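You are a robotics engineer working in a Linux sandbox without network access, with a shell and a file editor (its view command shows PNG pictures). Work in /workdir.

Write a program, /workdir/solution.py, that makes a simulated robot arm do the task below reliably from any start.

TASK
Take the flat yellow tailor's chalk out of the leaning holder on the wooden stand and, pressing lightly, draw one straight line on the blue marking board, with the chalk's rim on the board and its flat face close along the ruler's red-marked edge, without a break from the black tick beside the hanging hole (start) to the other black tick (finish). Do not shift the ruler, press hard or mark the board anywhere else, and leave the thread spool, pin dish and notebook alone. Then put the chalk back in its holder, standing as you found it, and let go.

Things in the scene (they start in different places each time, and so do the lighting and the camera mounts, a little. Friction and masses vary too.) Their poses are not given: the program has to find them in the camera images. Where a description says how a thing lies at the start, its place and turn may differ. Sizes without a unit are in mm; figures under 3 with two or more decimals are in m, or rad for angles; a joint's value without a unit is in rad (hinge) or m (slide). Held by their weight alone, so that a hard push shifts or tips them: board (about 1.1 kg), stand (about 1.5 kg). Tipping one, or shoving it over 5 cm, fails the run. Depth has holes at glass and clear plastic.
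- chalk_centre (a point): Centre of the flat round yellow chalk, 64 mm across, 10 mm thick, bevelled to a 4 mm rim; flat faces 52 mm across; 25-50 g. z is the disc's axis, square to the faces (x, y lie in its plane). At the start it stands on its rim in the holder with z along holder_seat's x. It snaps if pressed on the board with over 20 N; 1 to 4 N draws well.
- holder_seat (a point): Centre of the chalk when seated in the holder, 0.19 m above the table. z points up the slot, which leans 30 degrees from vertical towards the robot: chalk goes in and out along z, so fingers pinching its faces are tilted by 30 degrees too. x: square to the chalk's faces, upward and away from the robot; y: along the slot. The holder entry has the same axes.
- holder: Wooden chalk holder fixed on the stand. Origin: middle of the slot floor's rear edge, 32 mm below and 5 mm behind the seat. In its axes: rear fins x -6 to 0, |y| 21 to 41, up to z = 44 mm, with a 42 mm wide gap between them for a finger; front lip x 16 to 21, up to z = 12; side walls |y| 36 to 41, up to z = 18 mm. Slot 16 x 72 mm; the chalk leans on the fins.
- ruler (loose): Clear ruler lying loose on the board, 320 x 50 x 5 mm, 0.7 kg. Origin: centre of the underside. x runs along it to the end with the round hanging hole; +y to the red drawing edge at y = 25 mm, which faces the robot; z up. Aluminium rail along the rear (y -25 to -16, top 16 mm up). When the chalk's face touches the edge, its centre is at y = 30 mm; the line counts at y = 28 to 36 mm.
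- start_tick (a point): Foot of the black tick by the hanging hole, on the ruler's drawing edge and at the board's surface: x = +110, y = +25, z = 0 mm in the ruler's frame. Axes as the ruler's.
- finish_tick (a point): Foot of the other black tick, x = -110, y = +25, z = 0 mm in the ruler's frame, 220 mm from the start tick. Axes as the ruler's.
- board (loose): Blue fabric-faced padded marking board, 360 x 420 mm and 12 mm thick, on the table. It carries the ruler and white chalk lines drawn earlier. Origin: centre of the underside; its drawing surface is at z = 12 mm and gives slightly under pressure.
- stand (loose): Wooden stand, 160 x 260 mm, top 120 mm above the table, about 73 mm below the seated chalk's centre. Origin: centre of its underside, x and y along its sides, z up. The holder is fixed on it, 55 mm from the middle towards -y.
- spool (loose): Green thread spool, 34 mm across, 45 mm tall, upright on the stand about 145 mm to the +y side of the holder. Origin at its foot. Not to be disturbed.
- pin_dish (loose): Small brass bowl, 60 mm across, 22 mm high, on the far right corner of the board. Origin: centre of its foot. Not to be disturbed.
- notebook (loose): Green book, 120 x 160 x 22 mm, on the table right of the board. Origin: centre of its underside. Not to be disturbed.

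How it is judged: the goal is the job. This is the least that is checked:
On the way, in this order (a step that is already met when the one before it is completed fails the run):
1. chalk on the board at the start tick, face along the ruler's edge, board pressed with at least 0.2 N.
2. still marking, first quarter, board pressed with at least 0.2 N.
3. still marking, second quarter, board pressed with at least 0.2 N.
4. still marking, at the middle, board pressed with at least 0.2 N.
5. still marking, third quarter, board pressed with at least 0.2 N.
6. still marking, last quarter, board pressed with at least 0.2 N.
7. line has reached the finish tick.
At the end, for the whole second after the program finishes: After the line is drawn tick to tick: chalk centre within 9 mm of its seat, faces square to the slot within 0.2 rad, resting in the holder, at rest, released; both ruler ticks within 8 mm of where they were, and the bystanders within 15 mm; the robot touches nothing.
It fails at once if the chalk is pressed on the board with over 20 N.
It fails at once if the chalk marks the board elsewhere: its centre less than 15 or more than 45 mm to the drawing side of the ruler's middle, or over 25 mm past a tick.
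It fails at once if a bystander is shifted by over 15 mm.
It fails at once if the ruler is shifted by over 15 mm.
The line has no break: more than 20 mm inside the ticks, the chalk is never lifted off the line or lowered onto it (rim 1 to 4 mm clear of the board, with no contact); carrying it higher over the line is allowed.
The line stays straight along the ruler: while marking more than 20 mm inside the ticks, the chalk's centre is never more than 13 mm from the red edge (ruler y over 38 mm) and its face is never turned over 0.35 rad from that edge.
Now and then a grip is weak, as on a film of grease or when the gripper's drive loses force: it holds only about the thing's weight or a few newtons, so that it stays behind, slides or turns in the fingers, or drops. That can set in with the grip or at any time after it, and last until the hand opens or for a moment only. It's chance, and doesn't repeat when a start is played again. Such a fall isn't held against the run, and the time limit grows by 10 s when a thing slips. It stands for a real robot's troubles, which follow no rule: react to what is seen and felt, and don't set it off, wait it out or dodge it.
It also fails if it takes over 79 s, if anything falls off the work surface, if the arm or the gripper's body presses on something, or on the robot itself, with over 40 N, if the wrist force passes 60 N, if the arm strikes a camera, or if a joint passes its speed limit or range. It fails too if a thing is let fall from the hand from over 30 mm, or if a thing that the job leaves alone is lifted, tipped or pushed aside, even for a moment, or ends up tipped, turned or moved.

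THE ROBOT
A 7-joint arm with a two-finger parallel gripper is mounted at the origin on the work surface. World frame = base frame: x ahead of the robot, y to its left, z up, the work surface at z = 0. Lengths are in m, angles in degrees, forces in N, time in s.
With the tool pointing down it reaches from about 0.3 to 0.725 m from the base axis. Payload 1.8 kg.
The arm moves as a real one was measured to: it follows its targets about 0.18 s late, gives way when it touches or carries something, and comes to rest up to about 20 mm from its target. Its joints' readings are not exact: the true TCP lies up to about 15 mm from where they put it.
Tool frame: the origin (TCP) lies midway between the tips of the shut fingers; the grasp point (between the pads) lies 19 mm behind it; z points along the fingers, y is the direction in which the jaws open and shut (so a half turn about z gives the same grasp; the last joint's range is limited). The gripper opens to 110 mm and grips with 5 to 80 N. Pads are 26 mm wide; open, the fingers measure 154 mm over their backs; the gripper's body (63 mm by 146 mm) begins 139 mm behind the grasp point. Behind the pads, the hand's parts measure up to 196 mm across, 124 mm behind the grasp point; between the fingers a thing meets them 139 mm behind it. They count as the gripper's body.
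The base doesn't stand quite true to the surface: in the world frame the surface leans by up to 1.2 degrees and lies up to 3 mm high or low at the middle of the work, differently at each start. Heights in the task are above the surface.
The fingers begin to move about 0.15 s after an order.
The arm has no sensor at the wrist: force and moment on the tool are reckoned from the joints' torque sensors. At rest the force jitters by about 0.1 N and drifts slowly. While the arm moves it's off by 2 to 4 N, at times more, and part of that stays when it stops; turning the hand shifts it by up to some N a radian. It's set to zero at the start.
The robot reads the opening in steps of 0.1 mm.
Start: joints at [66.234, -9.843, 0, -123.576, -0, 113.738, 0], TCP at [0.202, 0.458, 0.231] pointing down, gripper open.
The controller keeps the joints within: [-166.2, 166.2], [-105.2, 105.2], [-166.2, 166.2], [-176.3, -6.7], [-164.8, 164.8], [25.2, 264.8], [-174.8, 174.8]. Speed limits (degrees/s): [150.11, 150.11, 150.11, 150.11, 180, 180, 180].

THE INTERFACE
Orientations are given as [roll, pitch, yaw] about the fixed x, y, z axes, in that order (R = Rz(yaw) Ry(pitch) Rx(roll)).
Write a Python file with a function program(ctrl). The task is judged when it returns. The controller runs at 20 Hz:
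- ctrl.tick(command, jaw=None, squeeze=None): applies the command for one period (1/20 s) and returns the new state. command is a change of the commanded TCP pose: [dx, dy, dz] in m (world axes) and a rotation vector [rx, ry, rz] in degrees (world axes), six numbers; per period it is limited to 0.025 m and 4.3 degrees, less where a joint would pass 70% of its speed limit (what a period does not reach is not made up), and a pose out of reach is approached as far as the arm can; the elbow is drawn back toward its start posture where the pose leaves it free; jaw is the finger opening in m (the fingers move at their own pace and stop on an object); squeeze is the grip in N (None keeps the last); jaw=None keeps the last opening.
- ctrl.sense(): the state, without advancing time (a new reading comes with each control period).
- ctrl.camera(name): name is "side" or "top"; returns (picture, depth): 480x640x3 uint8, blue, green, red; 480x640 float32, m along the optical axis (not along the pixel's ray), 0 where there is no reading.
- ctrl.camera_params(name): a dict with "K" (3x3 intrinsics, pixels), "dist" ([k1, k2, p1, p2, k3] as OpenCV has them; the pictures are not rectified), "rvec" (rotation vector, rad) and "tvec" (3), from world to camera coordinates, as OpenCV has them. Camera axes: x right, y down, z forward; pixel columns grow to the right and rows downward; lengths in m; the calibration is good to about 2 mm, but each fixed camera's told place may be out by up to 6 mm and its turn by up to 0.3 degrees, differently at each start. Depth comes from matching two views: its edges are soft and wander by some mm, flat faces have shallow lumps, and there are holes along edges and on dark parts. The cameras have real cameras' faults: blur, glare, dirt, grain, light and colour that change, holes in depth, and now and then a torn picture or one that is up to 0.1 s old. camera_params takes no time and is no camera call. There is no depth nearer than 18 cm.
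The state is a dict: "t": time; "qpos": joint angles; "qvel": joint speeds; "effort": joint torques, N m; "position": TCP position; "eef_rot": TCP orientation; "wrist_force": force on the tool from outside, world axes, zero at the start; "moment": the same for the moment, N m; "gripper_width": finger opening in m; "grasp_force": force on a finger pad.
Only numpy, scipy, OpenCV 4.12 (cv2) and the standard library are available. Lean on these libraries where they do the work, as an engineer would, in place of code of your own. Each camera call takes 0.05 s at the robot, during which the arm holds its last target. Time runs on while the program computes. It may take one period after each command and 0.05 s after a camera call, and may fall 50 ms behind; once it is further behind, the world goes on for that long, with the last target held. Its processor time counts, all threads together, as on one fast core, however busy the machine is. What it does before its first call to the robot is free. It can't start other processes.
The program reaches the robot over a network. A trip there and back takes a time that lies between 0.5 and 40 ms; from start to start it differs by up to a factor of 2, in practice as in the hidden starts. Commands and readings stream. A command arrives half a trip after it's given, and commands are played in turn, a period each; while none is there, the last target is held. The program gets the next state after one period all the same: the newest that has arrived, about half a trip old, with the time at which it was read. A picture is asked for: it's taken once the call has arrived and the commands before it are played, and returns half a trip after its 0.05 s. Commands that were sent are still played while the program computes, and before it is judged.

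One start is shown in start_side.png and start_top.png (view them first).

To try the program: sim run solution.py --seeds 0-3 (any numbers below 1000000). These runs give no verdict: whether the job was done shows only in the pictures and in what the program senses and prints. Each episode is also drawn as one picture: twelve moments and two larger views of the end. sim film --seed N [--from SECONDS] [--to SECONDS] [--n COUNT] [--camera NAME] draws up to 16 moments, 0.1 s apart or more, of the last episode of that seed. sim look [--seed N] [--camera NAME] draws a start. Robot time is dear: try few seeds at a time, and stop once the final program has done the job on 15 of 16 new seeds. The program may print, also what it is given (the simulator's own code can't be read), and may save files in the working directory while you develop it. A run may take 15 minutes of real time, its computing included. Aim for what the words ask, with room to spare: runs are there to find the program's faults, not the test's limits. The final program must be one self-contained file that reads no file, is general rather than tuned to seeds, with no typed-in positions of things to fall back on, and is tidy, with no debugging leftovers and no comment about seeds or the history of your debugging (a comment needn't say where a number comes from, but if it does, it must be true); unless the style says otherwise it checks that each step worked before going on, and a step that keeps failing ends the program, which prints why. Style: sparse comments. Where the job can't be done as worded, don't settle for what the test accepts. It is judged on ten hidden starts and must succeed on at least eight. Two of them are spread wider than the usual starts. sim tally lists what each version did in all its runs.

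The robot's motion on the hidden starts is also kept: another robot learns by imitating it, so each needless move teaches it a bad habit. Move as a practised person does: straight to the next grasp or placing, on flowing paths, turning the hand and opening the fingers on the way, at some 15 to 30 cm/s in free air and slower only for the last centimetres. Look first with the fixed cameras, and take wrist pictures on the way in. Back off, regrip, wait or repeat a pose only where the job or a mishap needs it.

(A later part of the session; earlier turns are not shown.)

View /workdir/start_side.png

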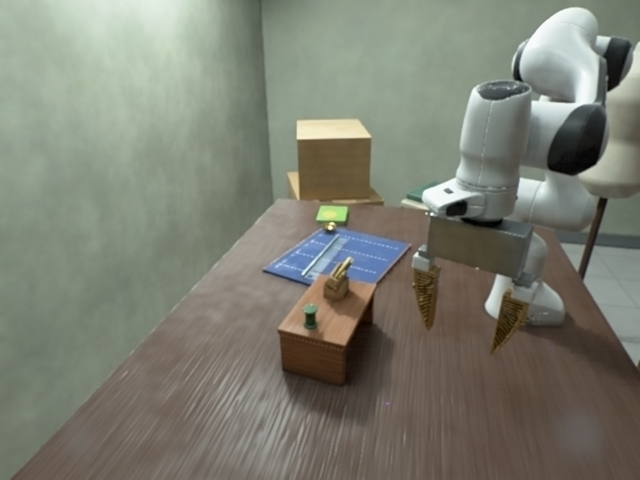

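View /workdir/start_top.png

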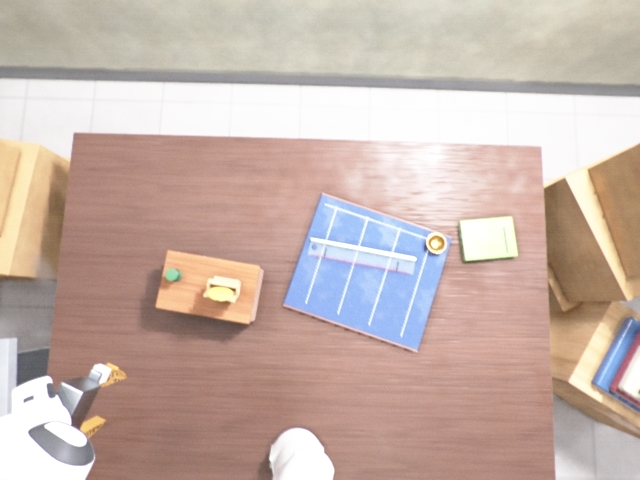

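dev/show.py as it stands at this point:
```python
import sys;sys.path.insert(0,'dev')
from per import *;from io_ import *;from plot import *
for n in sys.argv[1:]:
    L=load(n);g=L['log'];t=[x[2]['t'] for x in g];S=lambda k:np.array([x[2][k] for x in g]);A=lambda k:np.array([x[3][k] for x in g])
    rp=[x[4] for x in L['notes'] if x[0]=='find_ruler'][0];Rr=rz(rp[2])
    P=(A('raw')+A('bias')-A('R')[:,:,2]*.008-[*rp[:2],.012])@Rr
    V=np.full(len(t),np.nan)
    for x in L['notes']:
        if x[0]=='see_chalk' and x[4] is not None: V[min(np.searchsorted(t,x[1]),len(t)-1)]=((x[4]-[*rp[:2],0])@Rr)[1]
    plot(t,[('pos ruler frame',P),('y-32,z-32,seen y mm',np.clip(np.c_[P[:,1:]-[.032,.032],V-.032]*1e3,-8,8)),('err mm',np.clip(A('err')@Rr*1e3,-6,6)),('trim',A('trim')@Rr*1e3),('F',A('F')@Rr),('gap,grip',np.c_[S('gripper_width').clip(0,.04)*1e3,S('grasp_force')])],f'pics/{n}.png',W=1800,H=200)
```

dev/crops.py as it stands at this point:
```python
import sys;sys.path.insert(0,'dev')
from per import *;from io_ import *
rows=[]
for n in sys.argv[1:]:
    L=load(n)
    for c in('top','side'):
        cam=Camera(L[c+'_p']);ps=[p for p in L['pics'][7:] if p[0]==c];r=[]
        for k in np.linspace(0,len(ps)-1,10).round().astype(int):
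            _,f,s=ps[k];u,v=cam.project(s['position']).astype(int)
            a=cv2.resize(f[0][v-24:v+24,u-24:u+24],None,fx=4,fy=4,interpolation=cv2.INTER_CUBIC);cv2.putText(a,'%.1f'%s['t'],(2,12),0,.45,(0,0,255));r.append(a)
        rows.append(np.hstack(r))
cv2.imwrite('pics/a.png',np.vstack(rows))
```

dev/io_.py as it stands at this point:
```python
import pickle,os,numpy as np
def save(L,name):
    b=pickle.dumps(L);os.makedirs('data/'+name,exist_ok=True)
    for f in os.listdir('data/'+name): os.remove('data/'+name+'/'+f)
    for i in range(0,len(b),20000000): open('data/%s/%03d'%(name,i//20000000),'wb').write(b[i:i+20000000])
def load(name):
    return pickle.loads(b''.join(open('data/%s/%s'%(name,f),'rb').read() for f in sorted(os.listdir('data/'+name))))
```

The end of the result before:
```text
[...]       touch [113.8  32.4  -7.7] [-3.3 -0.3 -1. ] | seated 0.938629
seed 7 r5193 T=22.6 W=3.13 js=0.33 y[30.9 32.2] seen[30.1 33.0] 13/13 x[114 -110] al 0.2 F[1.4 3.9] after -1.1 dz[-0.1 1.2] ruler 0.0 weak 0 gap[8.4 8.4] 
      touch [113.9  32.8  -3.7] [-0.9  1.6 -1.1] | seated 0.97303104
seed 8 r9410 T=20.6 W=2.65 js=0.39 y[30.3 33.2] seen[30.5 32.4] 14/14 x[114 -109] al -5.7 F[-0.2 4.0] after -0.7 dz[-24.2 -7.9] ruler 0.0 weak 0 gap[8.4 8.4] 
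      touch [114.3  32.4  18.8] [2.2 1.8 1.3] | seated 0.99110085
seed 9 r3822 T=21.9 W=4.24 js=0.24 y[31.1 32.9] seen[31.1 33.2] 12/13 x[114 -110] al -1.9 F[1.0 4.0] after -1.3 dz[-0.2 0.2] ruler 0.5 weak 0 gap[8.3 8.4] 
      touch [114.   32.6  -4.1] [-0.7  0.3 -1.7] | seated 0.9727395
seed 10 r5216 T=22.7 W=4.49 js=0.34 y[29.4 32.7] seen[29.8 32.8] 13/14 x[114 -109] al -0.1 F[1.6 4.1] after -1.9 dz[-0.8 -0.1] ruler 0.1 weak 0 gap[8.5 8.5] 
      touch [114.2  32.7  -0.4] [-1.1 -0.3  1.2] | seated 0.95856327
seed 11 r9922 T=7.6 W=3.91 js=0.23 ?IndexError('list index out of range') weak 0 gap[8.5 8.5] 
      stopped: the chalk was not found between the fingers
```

```bash
cd /workdir; python3 dev/show.py r6709 r9410 r9922; python3 dev/crops.py r6709 r9410 r9922; grep -A3 "seed \(1\|8\|11\):" dev/o.txt; tail -13 dev/o.txt
```

View /workdir/pics/a.png

View /workdir/pics/r6709.png

View /workdir/pics/r9410.png

```text
seed 1: ran (23.24 s, 0.15 s of it while the program computed)
  peaks (forces smoothed over 0.04 s; joint_speed as a share of its limit): {'wrist_N': 12.14, 'joint_speed': 0.48}
  printed:
    touch [114.3  33.1   4. ] [2. 2. 1.]
--
seed 8: ran (22.25 s, 0.25 s of it while the program computed)
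  peaks (forces smoothed over 0.04 s; joint_speed as a share of its limit): {'wrist_N': 2.65, 'joint_speed': 0.39}
  printed:
    touch [114.3  32.4  18.8] [2.2 1.8 1.3]
--
seed 11: ran (9.23 s, 0.2 s of it while the program computed)
  peaks (forces smoothed over 0.04 s; joint_speed as a share of its limit): {'wrist_N': 3.91, 'joint_speed': 0.23}
  printed:
    stopped: the chalk was not found between the fingers
seed 0 drawn, picture: /workdir/pics/film_34_0.png
seed 1 drawn, picture: /workdir/pics/film_34_1.png
seed 2 drawn, picture: /workdir/pics/film_34_2.png
seed 3 drawn, picture: /workdir/pics/film_34_3.png
seed 4 drawn, picture: /workdir/pics/film_34_4.png
seed 5 drawn, picture: /workdir/pics/film_34_5.png
seed 6 drawn, picture: /workdir/pics/film_34_6.png
seed 7 drawn, picture: /workdir/pics/film_34_7.png
seed 8 drawn, picture: /workdir/pics/film_34_8.png
seed 9 drawn, picture: /workdir/pics/film_34_9.png
seed 10 drawn, picture: /workdir/pics/film_34_10.png
seed 11 drawn, picture: /workdir/pics/film_34_11.png
12 run
```

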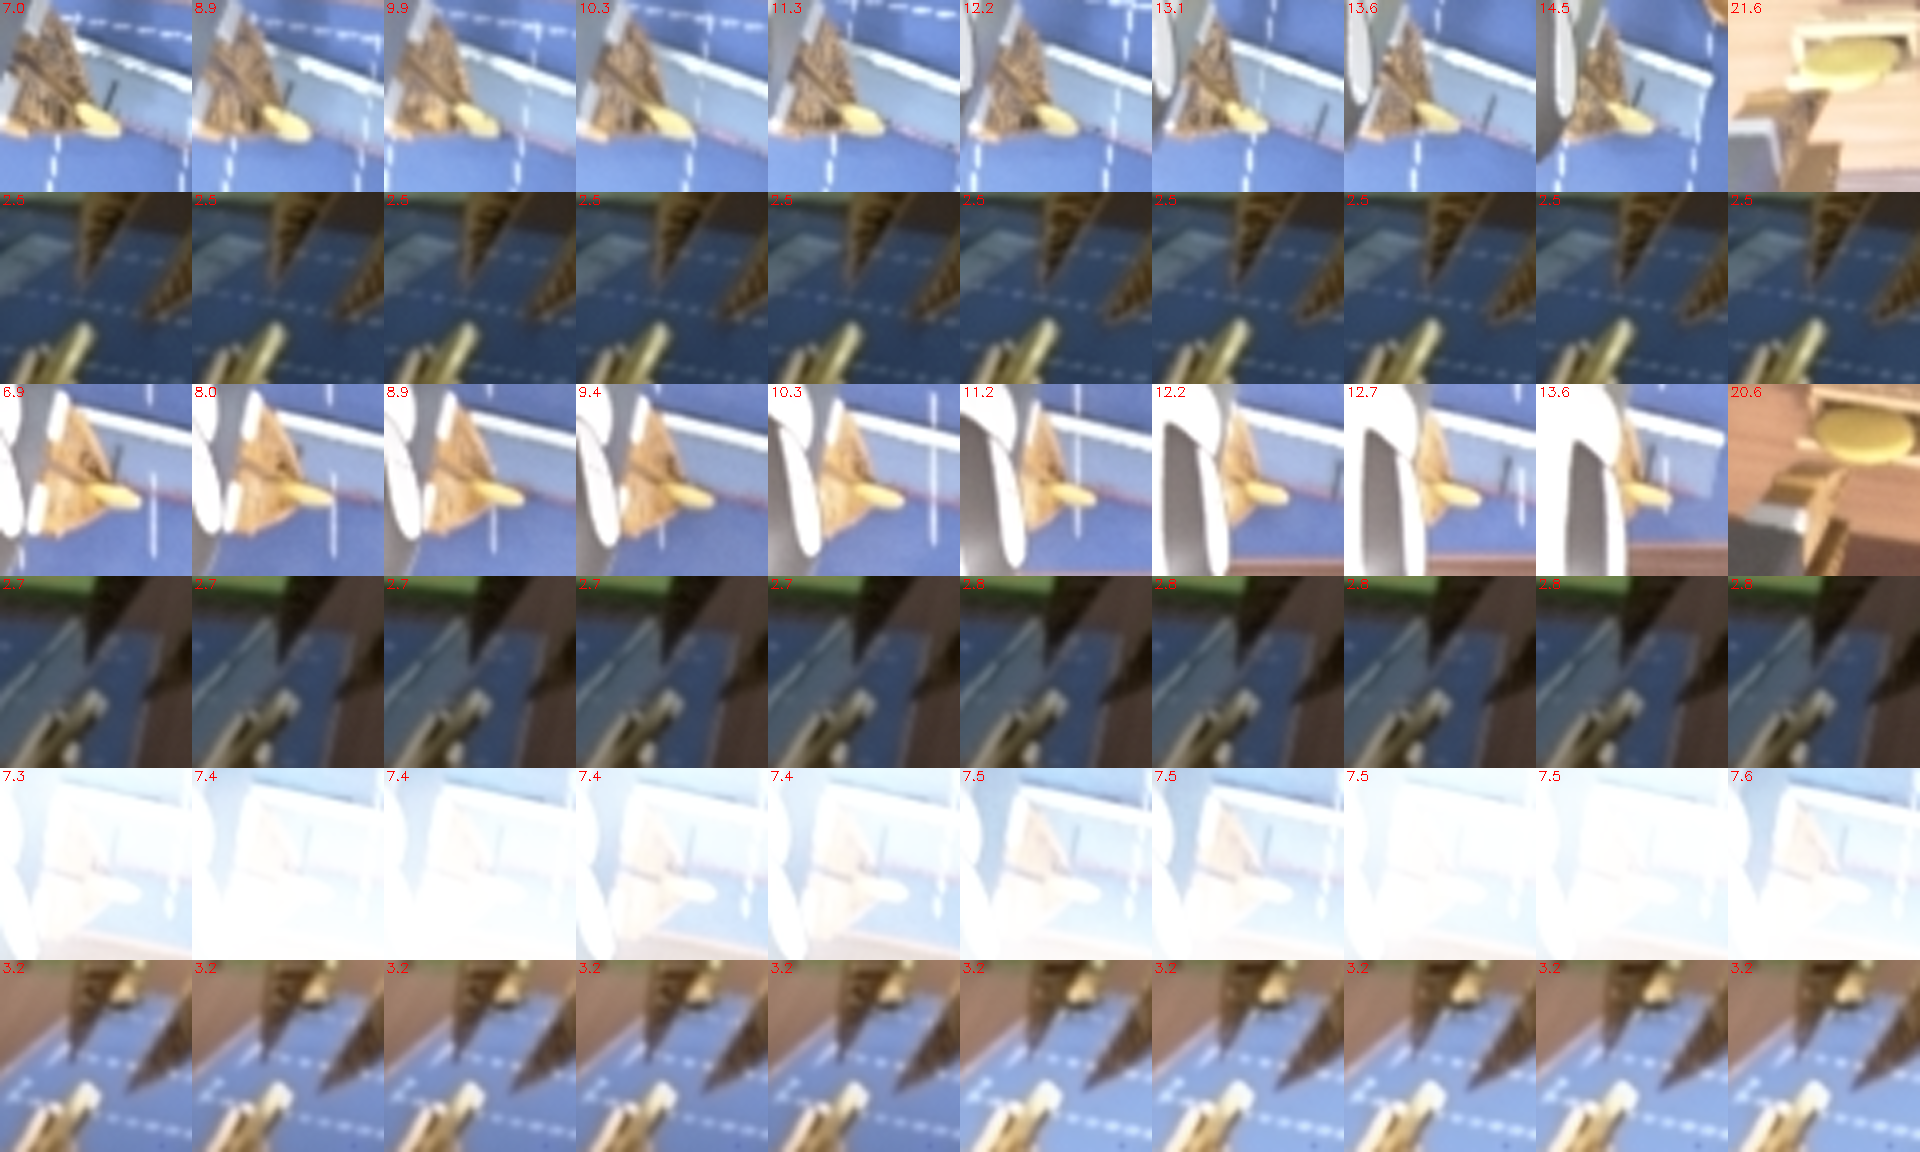

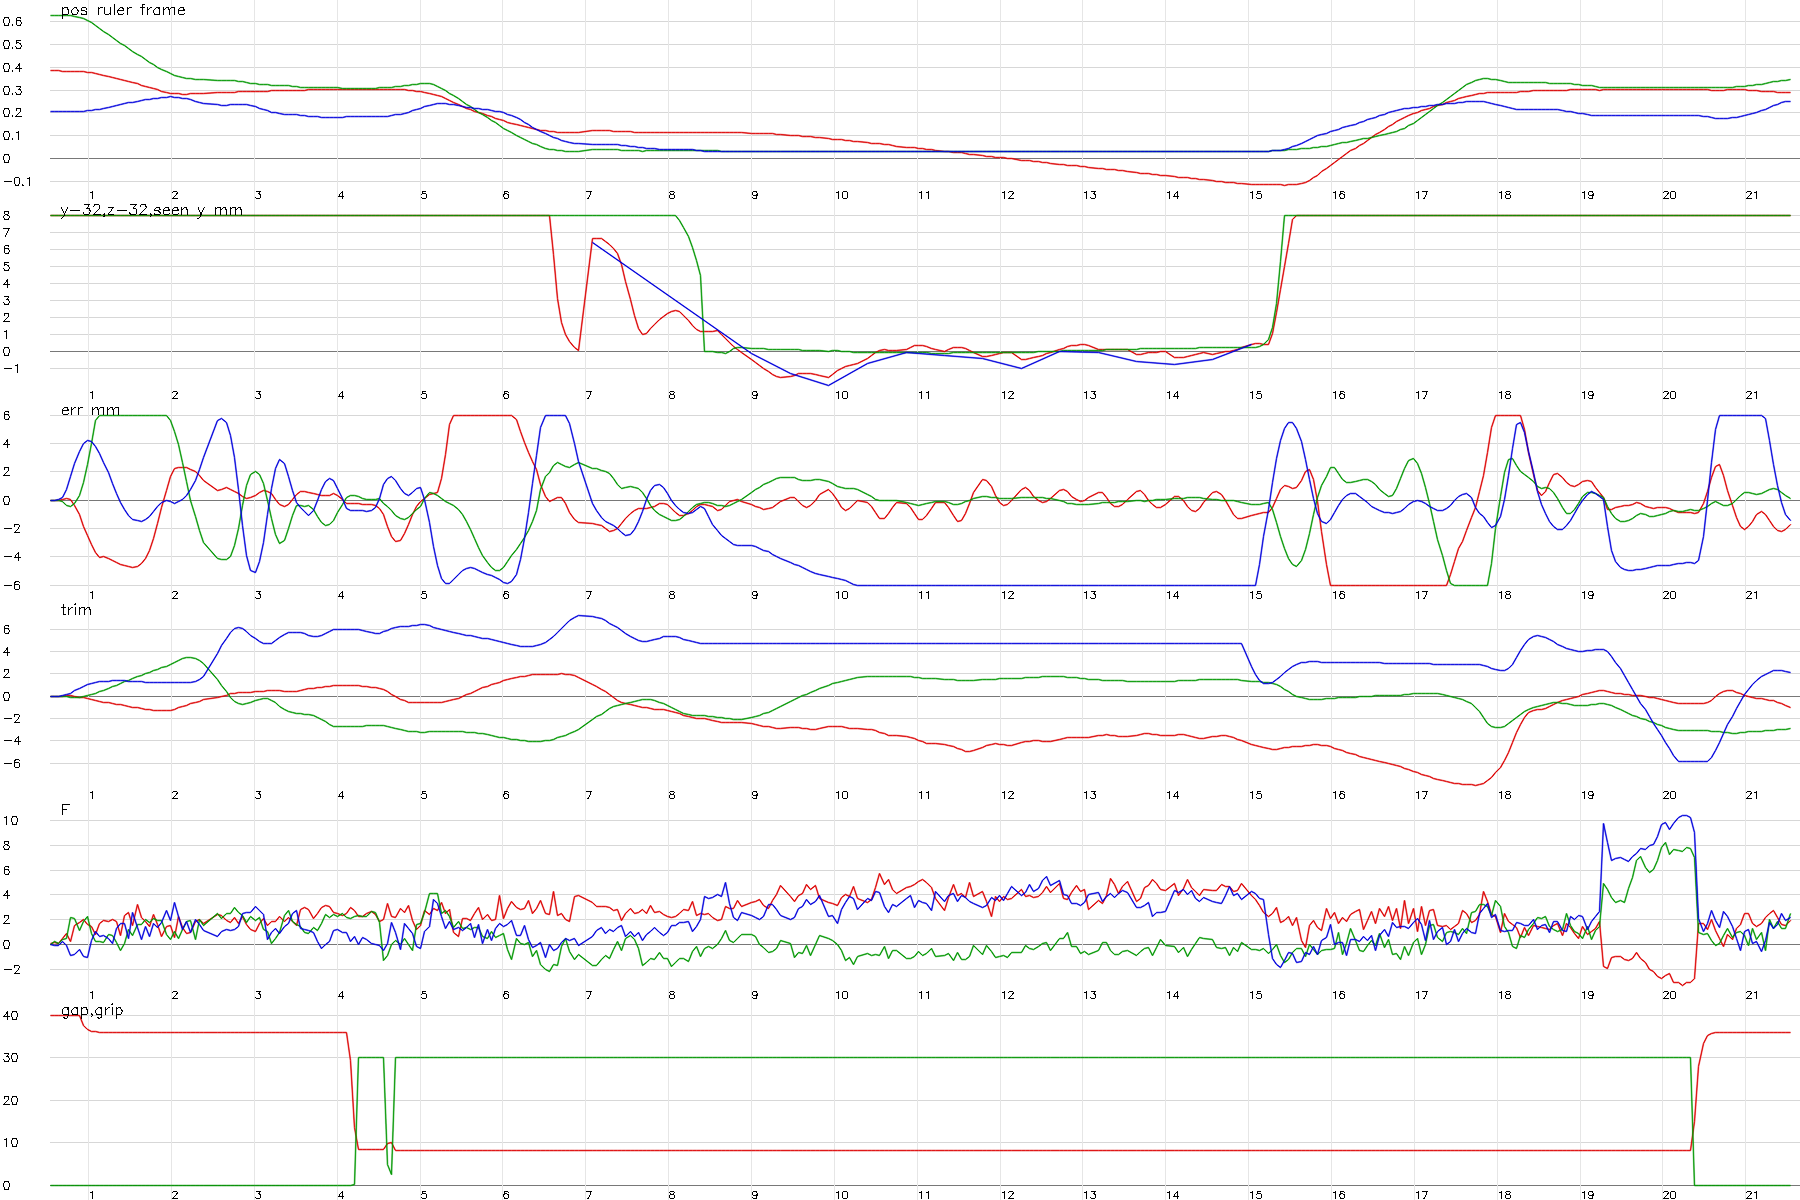

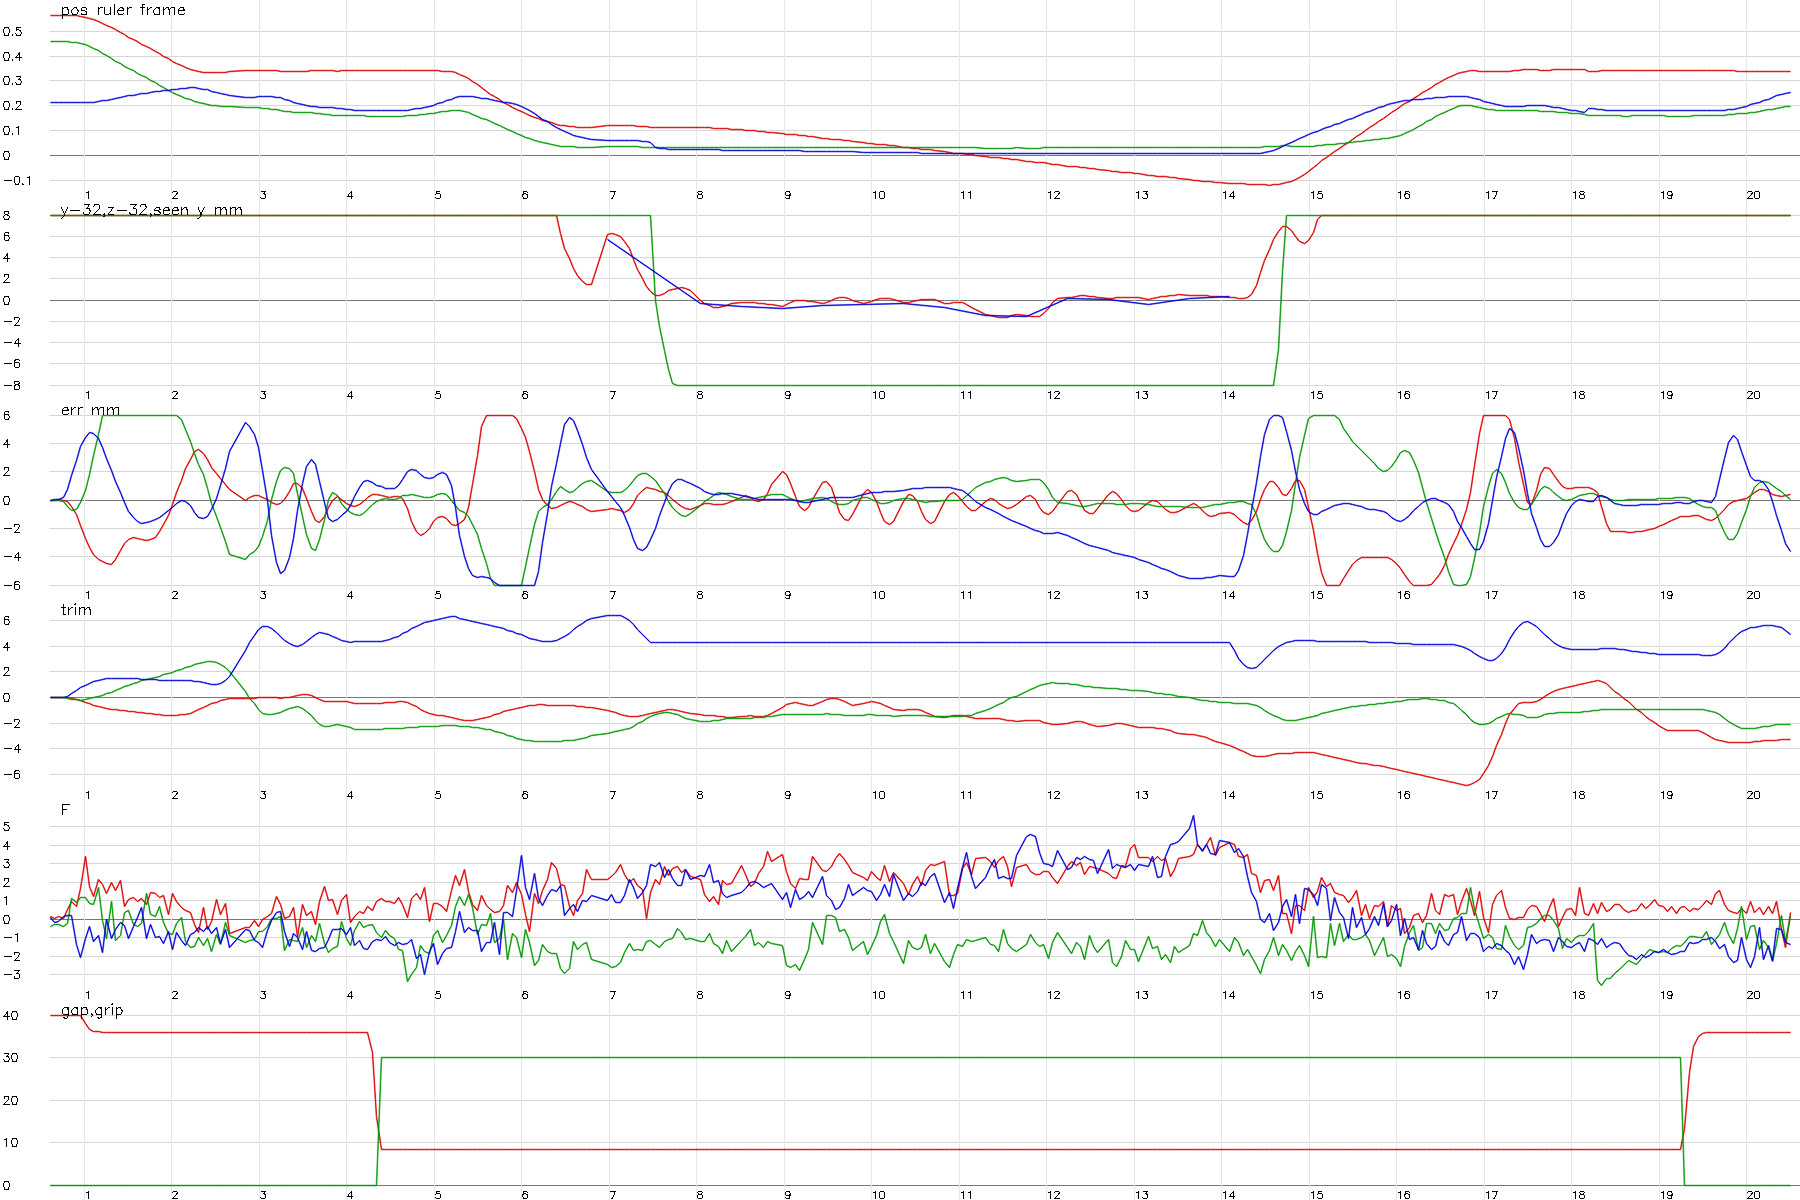

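```bash
cd /workdir; cat > dev/v10.py <<'E'
import sys;sys.path[:0]=['dev','.']
from io_ import *;import cv2,solution as S
L=load('r9922');T=[p for p in L['pics'] if p[0]=='top']
a=np.hstack([T[0][1][0],T[-1][1][0],L['end']['side'][0][0]])
cam=S.Camera(L['top_p']);u,v=cam.project(T[-1][2]['position']).astype(int);r=[];r2=[]
for p in T[-6:]:
    c=p[1][0][v-20:v+20,u-20:u+20].astype(np.float32);y=S.yellowness(c);print(c.mean((0,1)),y.min(),y.max())
    r.append(cv2.resize(np.dstack([(y-y.min())/np.ptp(y)*255]*3),(320,320),interpolation=cv2.INTER_CUBIC));r2.append(cv2.resize((c-c.min())/np.ptp(c)*255,(320,320),interpolation=cv2.INTER_CUBIC))
cv2.imwrite('pics/a.png',np.vstack([a,np.hstack(r),np.hstack(r2)]).clip(0,255).astype(np.uint8))
E
python3 dev/v10.py
```

View /workdir/pics/a.png

```text
[252.06375 248.98438 244.89813] -0.030425964 0.011952192
[253.12312 250.37125 246.39937] -0.050925925 0.007843138
[249.19812 244.0625  239.115  ] -0.047034767 0.020408163
[247.02437 240.24937 233.62312] -0.07848101 0.024691358
[253.96187 252.68    249.67813] -0.01871102 0.003968254
[250.15875 245.20938 239.51562] -0.07379135 0.016260162
```

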